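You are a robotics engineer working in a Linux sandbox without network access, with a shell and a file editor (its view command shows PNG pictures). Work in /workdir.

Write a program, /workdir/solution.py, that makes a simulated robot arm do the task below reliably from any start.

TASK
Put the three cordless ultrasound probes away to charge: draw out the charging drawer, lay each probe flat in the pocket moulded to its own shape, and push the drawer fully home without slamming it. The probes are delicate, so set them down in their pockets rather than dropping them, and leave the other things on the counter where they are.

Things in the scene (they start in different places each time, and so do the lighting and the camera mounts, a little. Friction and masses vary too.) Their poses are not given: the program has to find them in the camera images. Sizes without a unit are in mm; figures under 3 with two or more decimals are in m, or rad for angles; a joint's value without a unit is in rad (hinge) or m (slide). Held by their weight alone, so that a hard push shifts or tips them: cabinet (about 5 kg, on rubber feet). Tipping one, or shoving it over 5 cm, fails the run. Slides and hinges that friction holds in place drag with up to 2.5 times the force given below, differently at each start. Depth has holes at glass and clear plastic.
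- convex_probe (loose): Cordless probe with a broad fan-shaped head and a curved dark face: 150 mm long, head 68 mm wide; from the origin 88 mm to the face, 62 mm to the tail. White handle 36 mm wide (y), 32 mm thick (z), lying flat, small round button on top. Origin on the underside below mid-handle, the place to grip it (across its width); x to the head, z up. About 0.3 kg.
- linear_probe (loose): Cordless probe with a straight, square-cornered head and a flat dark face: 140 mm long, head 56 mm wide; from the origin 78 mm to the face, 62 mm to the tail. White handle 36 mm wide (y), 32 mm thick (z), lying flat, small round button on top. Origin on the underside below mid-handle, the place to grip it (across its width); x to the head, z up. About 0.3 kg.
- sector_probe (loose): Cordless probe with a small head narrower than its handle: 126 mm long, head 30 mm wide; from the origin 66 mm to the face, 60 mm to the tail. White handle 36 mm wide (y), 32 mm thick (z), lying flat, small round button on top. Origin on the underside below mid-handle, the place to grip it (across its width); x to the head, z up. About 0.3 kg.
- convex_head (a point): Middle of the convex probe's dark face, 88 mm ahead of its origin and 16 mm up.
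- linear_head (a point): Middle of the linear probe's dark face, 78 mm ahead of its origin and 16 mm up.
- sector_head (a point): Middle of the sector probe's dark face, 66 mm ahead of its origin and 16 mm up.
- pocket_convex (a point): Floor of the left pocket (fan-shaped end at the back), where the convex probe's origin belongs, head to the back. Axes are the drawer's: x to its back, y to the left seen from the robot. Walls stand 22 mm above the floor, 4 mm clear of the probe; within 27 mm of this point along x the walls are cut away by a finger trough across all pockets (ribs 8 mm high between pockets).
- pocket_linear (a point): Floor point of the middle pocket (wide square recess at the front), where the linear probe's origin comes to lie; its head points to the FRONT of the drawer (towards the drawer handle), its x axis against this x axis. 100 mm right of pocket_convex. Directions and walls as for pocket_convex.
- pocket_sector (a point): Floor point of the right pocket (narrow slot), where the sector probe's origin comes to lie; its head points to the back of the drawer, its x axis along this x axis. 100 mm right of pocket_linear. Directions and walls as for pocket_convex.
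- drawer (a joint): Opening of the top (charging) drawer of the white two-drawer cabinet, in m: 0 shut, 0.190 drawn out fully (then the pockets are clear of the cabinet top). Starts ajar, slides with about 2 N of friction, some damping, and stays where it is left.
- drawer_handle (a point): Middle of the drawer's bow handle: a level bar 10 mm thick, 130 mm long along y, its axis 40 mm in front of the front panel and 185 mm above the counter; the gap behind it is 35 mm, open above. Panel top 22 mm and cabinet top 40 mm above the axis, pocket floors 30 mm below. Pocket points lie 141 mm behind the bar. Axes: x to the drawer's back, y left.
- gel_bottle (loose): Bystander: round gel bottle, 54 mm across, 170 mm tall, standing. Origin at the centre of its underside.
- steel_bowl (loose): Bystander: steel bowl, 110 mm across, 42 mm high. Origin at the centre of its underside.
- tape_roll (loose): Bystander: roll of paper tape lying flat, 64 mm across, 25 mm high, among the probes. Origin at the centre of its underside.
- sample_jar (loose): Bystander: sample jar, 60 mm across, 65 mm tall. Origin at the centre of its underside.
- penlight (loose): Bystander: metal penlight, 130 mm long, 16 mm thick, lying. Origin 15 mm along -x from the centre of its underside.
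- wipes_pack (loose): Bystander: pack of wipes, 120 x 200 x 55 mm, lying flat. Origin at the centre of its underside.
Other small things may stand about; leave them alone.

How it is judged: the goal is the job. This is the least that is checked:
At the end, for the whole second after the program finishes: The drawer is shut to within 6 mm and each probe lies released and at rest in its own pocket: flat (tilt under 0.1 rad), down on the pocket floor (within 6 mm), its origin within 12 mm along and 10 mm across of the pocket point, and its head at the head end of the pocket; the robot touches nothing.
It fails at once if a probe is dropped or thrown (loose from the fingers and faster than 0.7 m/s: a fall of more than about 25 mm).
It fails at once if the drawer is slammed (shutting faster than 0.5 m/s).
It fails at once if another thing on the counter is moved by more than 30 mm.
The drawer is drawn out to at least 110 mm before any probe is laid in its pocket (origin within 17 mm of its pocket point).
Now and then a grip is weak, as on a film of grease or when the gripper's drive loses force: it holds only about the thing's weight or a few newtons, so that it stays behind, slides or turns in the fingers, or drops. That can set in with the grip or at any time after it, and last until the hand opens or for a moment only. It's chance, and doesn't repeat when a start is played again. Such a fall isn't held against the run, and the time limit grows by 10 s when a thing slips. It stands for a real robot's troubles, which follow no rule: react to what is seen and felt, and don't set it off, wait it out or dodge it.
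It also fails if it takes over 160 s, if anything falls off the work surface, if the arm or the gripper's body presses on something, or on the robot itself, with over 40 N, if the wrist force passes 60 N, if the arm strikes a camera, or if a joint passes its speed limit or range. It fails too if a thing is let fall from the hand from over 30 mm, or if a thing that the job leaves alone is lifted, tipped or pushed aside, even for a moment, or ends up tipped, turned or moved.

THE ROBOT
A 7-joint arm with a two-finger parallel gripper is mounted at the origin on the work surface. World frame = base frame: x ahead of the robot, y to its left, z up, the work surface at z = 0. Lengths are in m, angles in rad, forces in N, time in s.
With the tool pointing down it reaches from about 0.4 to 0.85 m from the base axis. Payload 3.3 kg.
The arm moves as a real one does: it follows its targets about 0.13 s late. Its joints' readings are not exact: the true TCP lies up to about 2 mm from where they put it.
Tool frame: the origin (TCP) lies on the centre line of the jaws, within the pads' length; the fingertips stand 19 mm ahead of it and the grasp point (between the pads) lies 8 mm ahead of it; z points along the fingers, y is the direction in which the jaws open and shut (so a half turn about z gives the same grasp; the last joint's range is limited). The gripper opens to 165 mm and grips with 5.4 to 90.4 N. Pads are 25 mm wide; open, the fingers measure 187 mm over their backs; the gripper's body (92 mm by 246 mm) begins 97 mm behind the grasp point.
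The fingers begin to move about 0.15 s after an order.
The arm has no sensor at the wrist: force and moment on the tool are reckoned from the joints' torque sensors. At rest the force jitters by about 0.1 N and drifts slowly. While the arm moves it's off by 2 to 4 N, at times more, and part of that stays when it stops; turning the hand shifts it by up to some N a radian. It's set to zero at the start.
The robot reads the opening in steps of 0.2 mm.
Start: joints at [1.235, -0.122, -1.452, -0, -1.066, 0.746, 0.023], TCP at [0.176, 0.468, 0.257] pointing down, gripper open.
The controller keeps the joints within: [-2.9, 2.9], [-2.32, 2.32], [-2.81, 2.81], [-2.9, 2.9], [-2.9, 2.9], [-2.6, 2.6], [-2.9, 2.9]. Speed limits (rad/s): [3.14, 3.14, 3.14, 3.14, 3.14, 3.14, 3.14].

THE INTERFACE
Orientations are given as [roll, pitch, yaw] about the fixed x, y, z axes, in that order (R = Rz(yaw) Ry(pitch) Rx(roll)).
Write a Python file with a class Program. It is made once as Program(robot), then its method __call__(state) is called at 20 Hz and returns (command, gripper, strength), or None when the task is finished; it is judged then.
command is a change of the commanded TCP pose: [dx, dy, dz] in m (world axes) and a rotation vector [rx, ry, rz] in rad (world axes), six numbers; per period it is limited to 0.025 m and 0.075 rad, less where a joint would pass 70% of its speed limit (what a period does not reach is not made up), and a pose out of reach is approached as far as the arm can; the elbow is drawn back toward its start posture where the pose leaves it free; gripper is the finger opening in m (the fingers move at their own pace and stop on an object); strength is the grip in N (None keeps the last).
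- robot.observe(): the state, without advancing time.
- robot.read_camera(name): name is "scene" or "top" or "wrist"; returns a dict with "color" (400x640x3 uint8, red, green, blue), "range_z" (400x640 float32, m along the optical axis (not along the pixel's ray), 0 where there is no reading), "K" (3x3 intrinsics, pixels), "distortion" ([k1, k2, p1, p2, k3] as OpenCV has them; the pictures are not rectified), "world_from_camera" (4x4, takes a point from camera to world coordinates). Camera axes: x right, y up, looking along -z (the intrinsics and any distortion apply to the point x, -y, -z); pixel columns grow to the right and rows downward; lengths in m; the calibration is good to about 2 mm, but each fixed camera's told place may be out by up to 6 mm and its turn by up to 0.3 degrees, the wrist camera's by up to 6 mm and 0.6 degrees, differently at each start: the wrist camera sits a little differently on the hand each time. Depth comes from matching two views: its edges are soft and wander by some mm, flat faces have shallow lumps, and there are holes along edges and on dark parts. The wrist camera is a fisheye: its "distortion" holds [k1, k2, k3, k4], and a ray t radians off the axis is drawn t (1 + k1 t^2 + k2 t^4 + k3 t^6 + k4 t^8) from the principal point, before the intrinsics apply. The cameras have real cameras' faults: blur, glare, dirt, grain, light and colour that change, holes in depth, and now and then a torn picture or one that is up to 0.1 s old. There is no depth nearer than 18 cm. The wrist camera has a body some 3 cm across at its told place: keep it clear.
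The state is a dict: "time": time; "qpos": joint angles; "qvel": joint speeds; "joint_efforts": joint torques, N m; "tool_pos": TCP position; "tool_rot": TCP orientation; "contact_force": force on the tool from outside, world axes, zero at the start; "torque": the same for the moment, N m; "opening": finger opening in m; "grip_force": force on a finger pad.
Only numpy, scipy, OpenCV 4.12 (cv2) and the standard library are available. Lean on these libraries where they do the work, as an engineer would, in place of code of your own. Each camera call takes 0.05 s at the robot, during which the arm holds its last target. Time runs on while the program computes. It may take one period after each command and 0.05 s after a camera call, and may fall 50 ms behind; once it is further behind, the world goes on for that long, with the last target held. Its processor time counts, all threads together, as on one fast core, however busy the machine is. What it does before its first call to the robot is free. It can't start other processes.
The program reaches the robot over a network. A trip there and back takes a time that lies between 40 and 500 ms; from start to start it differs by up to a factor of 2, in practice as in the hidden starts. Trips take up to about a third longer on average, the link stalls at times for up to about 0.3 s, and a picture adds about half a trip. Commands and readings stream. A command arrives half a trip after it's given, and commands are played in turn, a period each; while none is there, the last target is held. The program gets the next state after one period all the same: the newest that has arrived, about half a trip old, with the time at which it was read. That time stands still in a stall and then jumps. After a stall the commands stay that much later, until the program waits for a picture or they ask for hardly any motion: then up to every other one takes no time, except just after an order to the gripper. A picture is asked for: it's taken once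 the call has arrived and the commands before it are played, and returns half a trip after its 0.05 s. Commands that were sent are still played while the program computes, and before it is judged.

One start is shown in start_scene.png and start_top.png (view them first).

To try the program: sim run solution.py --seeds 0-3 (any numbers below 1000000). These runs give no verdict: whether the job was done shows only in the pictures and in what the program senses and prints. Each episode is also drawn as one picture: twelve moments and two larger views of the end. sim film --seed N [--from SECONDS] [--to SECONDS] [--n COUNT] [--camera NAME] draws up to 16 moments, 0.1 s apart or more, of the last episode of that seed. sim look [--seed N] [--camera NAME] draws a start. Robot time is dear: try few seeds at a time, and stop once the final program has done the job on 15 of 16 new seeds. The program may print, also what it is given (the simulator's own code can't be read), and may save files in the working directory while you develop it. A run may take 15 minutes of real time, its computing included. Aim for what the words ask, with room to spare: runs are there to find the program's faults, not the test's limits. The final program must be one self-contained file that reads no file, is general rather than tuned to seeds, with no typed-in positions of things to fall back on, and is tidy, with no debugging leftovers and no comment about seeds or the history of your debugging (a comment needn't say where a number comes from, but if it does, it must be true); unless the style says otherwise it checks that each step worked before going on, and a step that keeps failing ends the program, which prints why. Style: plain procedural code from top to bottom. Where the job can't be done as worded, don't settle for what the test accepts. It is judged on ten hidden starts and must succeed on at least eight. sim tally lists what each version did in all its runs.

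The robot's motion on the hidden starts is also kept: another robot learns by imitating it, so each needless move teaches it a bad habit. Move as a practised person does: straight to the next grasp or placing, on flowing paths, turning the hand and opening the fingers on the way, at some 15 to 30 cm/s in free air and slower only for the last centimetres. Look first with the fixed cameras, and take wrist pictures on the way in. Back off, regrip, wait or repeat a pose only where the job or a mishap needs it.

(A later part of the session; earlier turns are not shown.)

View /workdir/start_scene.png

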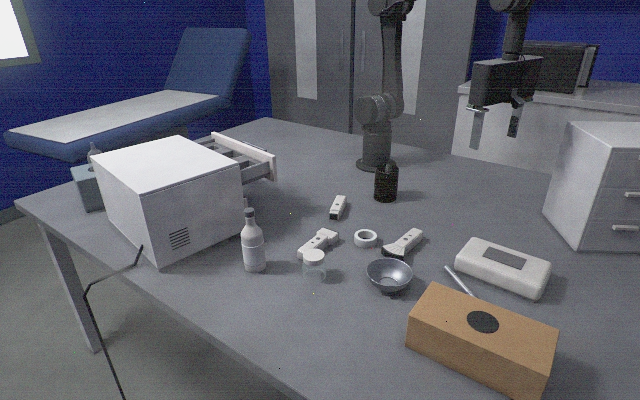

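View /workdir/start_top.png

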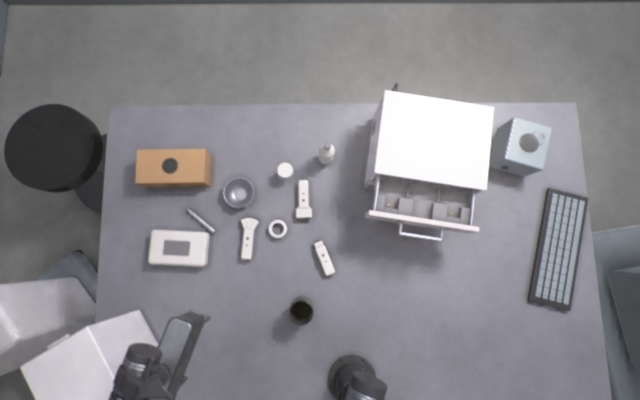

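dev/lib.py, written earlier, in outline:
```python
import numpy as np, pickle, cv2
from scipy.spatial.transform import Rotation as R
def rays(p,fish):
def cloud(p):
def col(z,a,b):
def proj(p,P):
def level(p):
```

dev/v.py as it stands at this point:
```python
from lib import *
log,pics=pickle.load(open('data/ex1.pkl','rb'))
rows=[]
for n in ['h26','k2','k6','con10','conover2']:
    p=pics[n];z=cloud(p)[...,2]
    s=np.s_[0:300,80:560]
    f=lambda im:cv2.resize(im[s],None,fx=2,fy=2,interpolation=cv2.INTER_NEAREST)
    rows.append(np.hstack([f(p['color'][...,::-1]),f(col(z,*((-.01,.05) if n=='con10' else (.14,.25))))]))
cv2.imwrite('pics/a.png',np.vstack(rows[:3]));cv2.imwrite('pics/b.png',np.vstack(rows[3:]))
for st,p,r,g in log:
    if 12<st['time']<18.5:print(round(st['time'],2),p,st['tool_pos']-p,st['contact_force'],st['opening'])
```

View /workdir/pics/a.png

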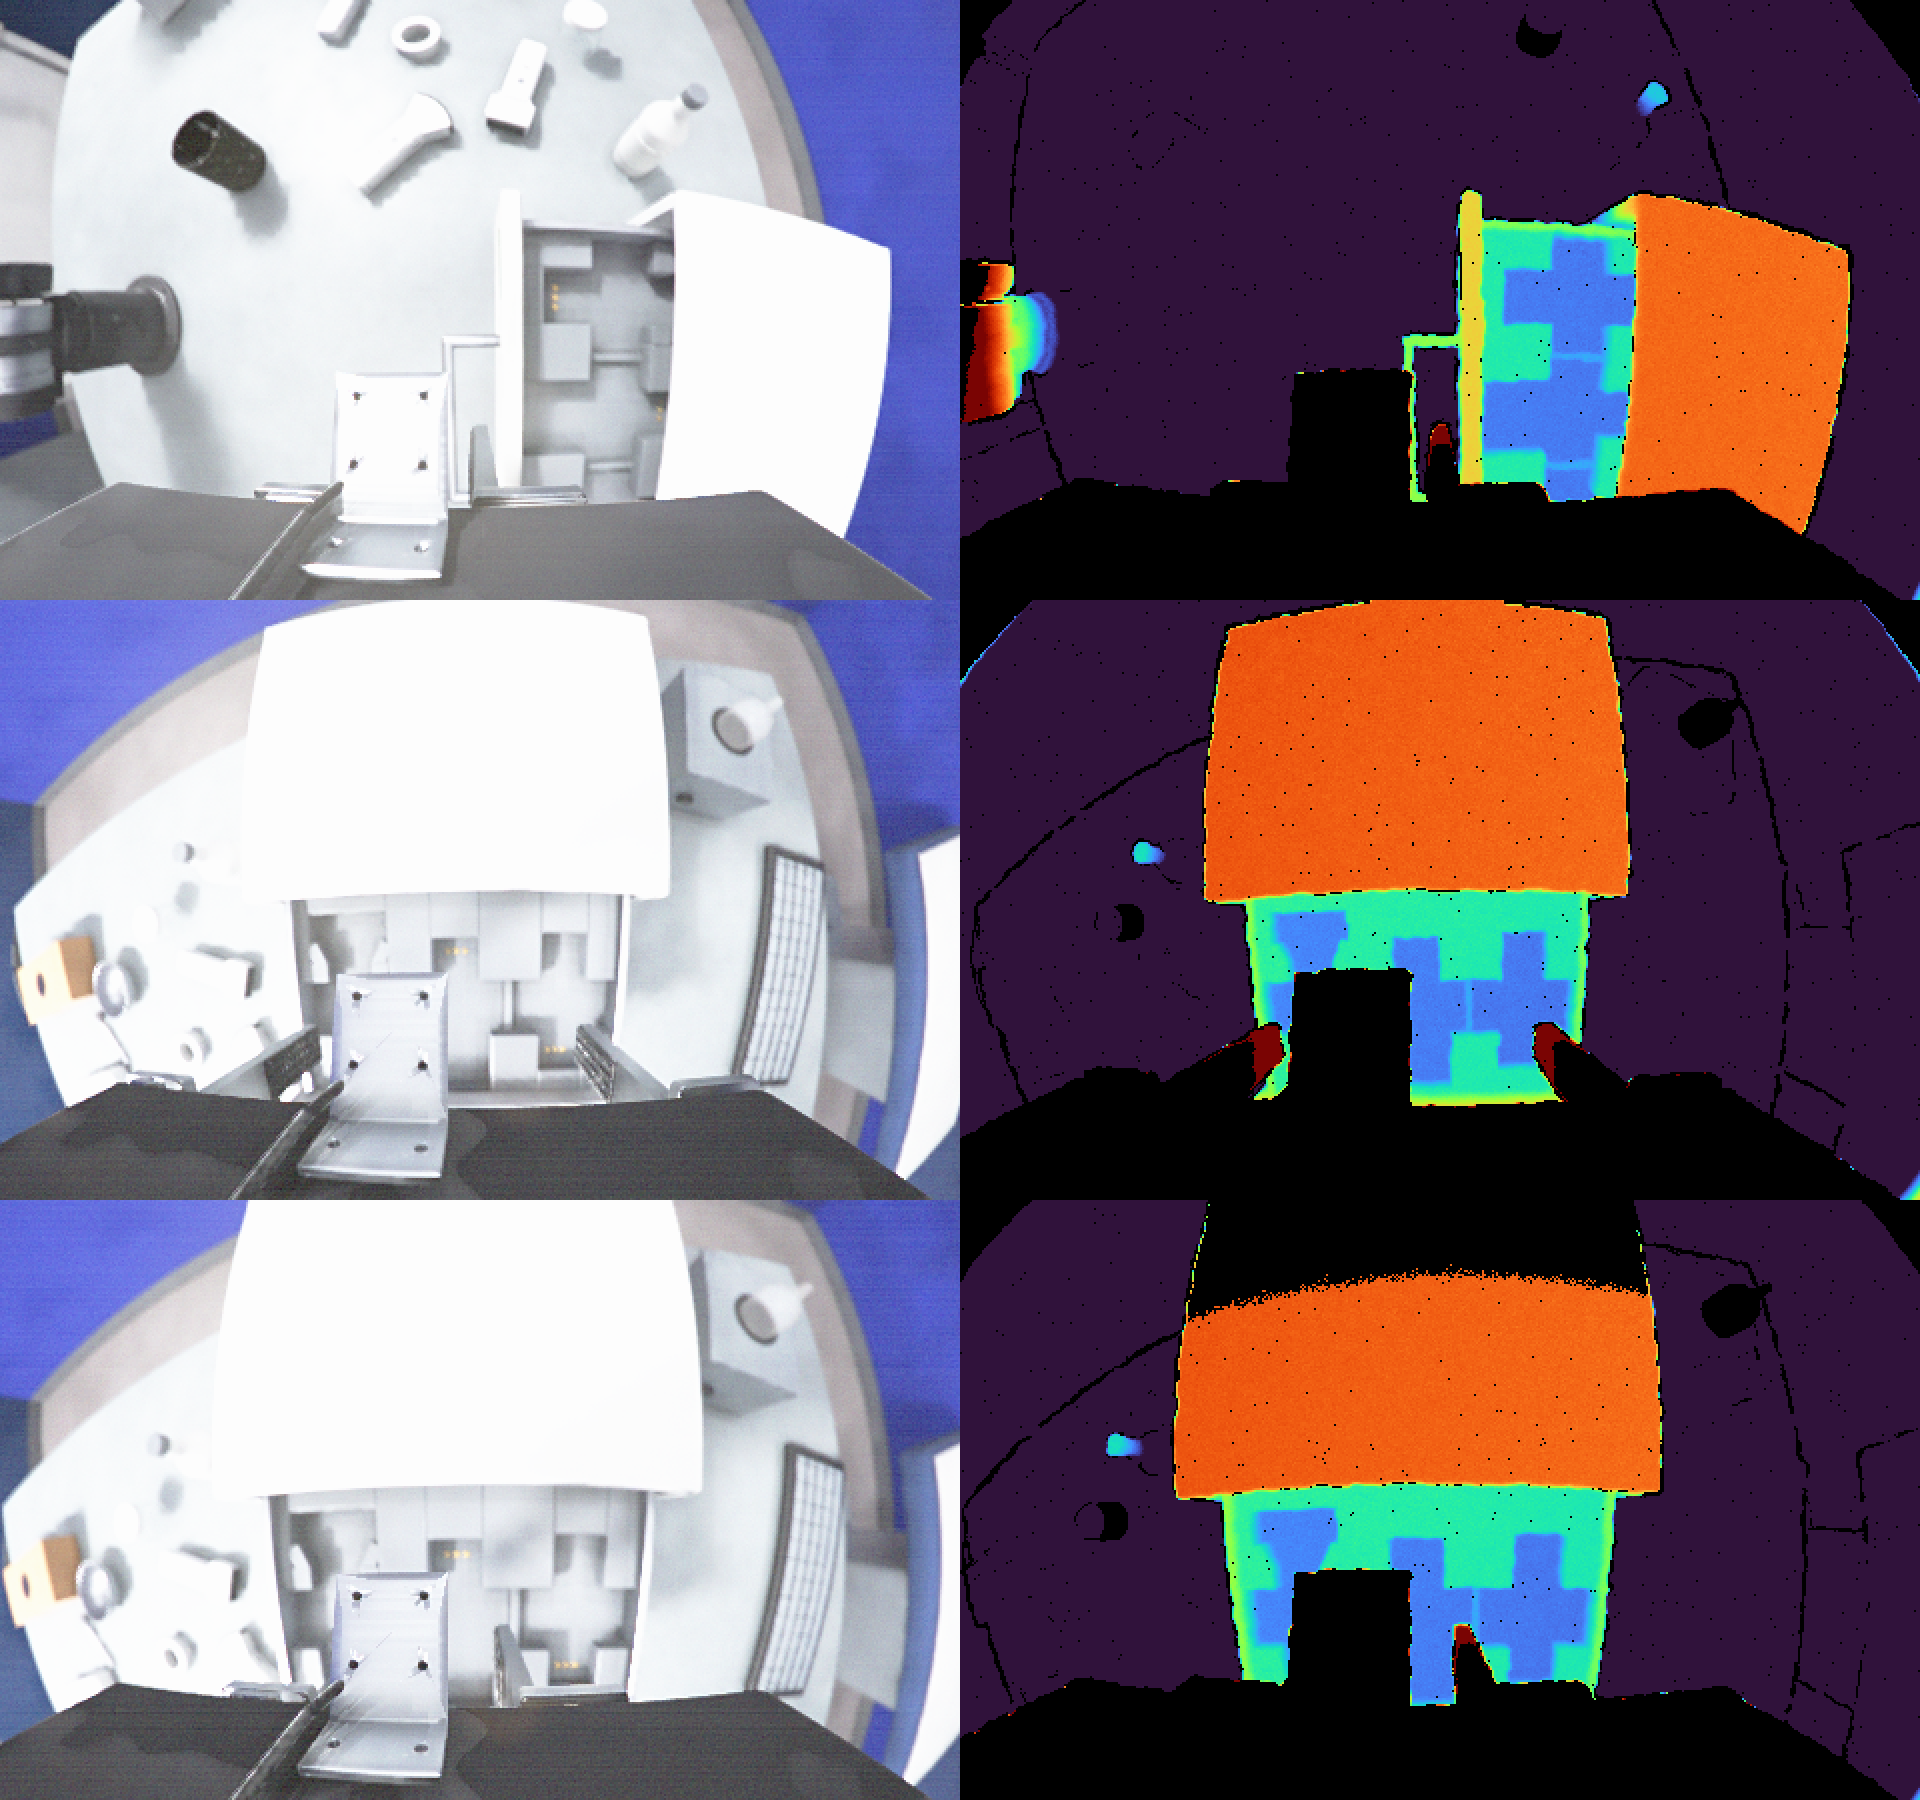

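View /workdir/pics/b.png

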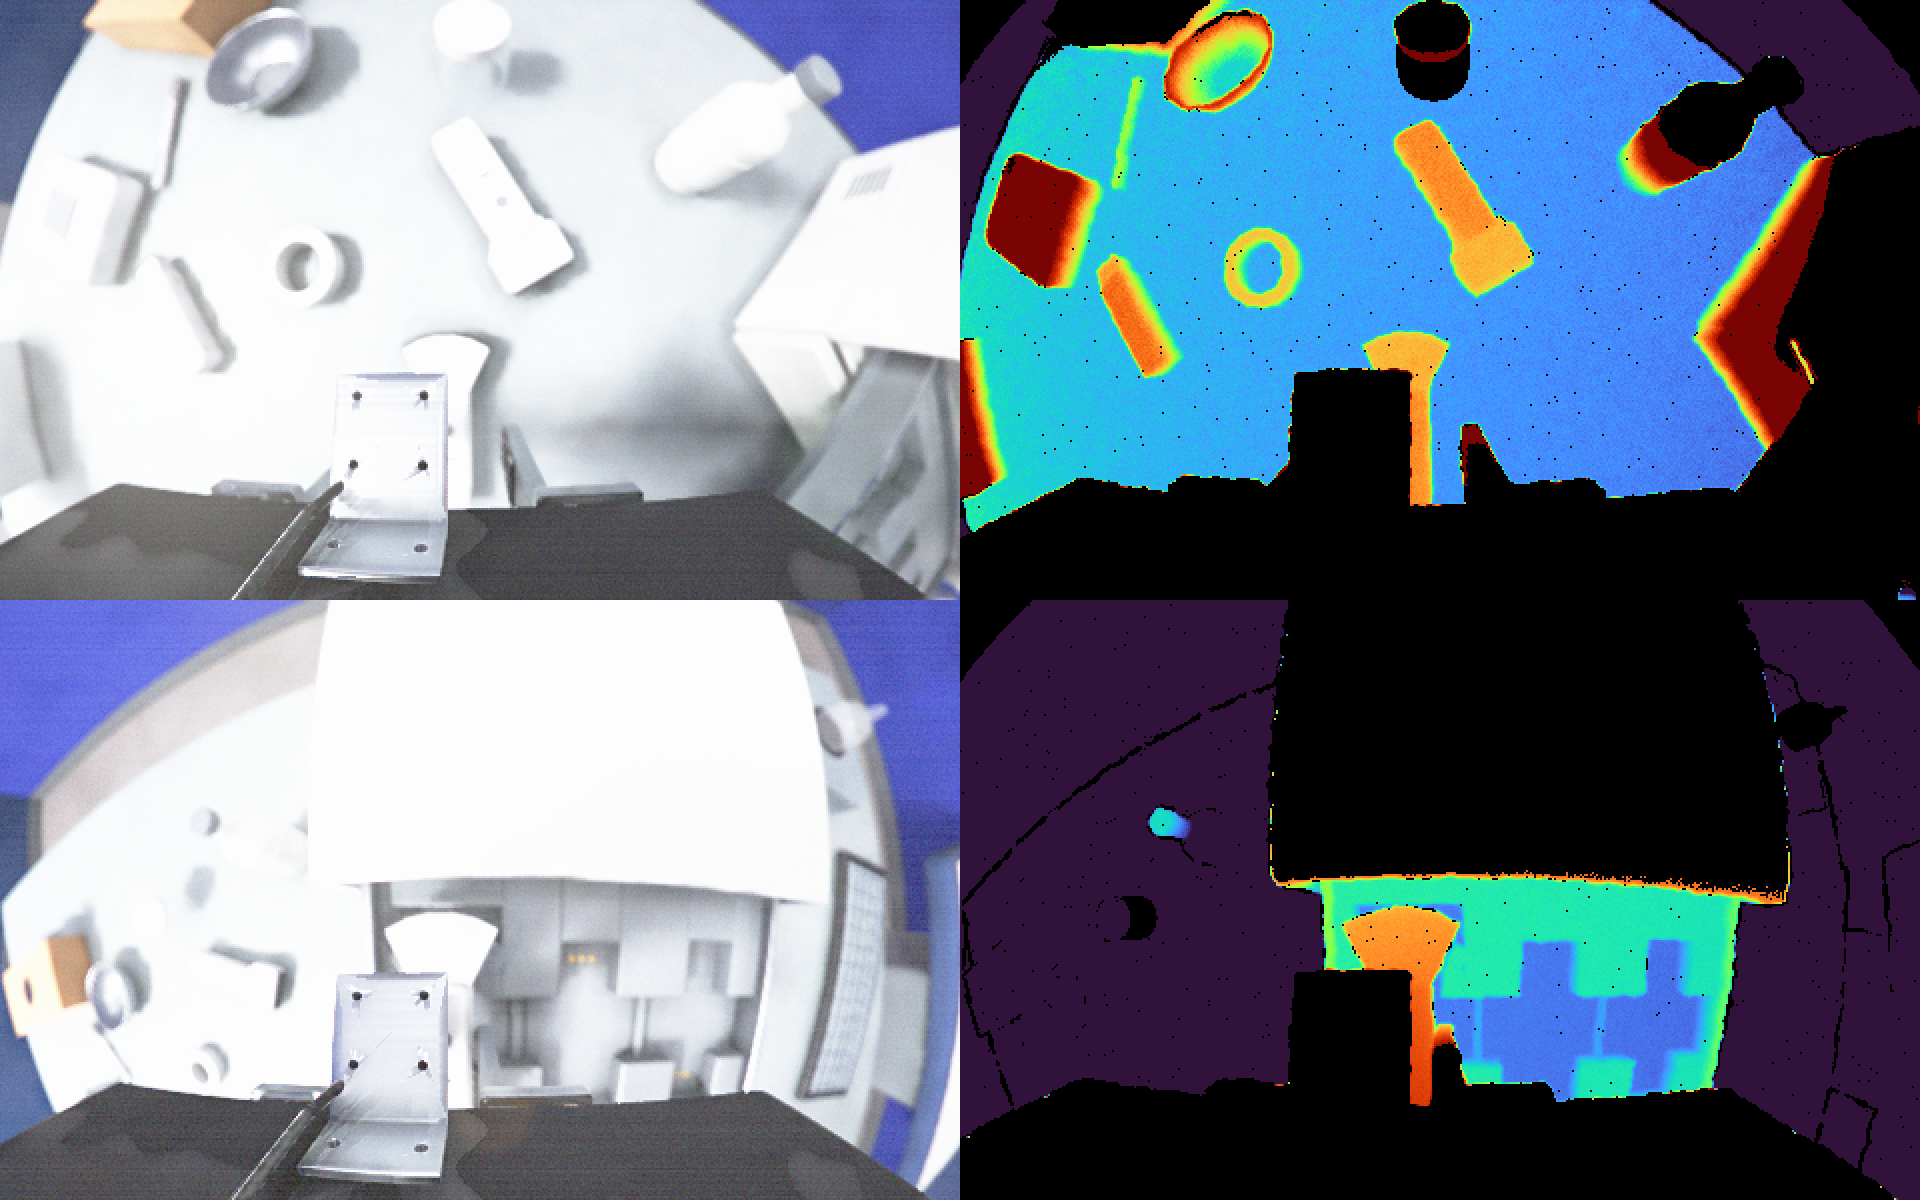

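```bash
cd /workdir; cat > dev/v.py <<'E'
from lib import *
from scipy.spatial import cKDTree
log,pics=pickle.load(open('data/ex1.pkl','rb'))
for n,p in pics.items():
    q,c,dz=level(p);Rt=R.from_euler('xyz',p['st']['tool_rot']).as_matrix()
    P=cloud(q)[...,2]
    f=lambda h,t=.006:np.round(np.median(P[np.abs(P-h)<t])*1000,1) if (np.abs(P-h)<t).sum()>50 else None
    print(n,np.degrees(Rt.T@[-c[1],c[0],0]),round(dz*1000,1),f(.225),f(.207),f(.177),f(.155),f(.032))
def hm(p,c,yaw,hx,hy,res,lo,hi):
    P=cloud(level(p)[0]).reshape(-1,3);P=P[np.isfinite(P[:,0])]
    L=(P[:,:2]-c)@np.array([[np.cos(yaw),-np.sin(yaw)],[np.sin(yaw),np.cos(yaw)]])
    k=(np.abs(L)<[hx+.01,hy+.01]).all(1)&(P[:,2]>lo-.02);L=L[k];z=P[k,2]
    A,B=np.meshgrid(np.arange(hx,-hx,-res),np.arange(hy,-hy,-res),indexing='ij')
    d,i=cKDTree(L).query(np.dstack([A,B]));Z=z[i];Z[d>.003]=np.nan
    im=col(Z,lo,hi)
    for v in np.arange(-.4,.4,.02):
        r=int(round((hx-v)/res));cc=int(round((hy-v)/res));w=255 if abs(v)<1e-6 else 90
        if 0<=r<im.shape[0]:im[r,::2]=w;cv2.putText(im,str(int(round(v*1000))),(0,r),0,.35,(255,255,255))
        if 0<=cc<im.shape[1]:im[::2,cc]=w;cv2.putText(im,str(int(round(v*1000))),(cc,10),0,.35,(255,255,255))
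    return im
th=np.radians(-11.6);K=np.array([0.4062,-0.1893])+.141*np.array([np.cos(th),np.sin(th)])
im=[hm(pics[n],K,th,.17,.2,.0004,.145,.23) for n in ['k0','k2','k3','k5']]
cv2.imwrite('pics/a.png',np.vstack([np.hstack(im[:2]),np.hstack(im[2:])]))
im=[hm(pics[n],np.array(c),np.radians(a),.11,.06,.00025,.0,.04) for n,c,a in [('con10',(.6445,.1553),240),('lin16',(.6445,.1553),240),('sec16',(.4383,.3864),60),('sec10',(.4383,.3864),60),('con16',(.4383,.3864),60),('h26',(.4801,.1133),30),('con10',(.4801,.1133),30),('conlift',(.4383,.3864),60)]]
cv2.imwrite('pics/b.png',np.vstack([np.hstack(im[:4]),np.hstack(im[4:])]))
E
python3 dev/v.py
```

View /workdir/pics/a.png

View /workdir/pics/b.png

```text
start [0.5784 0.0664 0.0009] 2.1 224.4 207.0 177.1 155.1 31.3
h30 [ 0.2614 -0.1131 -0.0001] 2.2 224.9 206.5 176.9 155.0 30.8
h26 [ 0.2517 -0.1241 -0.    ] 2.2 224.7 206.5 176.7 154.8 30.8
h19 [ 0.252  -0.0974 -0.0001] 2.0 224.7 206.3 176.7 154.9 30.5
hgrip [ 0.246  -0.1093 -0.0005] 2.0 224.6 206.3 176.7 154.9 30.6
pulled [ 0.256  -0.1148  0.0016] 2.0 224.9 206.6 176.9 155.1 30.6
hup [ 0.2516 -0.1266 -0.0003] 2.1 224.7 206.5 176.8 154.9 30.9
top1 [ 0.0431  0.0508 -0.0001] 4.8 224.4 206.8 176.0 155.1 30.1
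k0 [ 0.2522 -0.1222 -0.0001] 2.3 224.7 206.4 176.7 154.9 30.8
k1 [ 0.3399  0.0421 -0.0006] 2.7 224.5 206.3 176.5 154.6 30.9
k2 [ 0.2354 -0.4669  0.0005] 5.1 223.7 207.4 174.2 151.8 30.8
k3 [ 0.7042 -0.2015 -0.0009] 1.5 225.6 206.7 177.4 155.4 31.1
k4 [ 0.1884 -0.5461  0.0007] 5.7 223.5 206.3 173.7 151.3 30.8
k5 [ 0.2774 -0.3227  0.0001] 2.5 225.8 207.8 177.0 154.9 31.7
k6 [ 0.3097 -0.4037  0.0004] 4.4 223.7 207.5 174.8 152.4 30.6
k7 [ 0.0461 -0.2225  0.0003] 7.0 220.5 207.0 172.2 150.4 30.3
lin16 [ 0.4091  0.0887 -0.0008] 2.2 224.8 206.3 175.5 155.3 31.4
lin10 [ 0.412   0.0844 -0.0009] 2.1 None 206.3 176.9 155.0 31.4
sec16 [ 0.5303  0.0947 -0.0019] 2.1 224.0 206.7 177.4 154.8 31.6
sec10 [ 0.5182  0.1041 -0.0015] 2.1 None 206.6 176.3 154.5 31.6
con16 [ 0.5331  0.0862 -0.0019] 2.1 224.5 206.4 176.7 155.1 31.1
con10 [ 0.5627  0.1135 -0.0016] 2.0 None 206.4 176.9 154.7 30.9
con0 [ 0.5529  0.1029 -0.0012] 1.9 None None None None 28.8
congrip [ 0.5493  0.0966 -0.0006] 1.9 None None None None 29.0
conlift [ 0.542   0.1052 -0.0008] 2.0 224.2 206.8 176.1 155.0 31.2
conover [ 0.0673 -0.2305  0.0005] 6.7 220.8 207.6 172.3 150.4 30.5
conover2 [ 0.0022 -0.1161  0.0002] 7.0 224.1 210.7 172.1 150.7 30.5
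scene2 [ 0.1362 -0.3131  0.0002] 0.6 225.7 207.0 178.3 155.3 30.5
```

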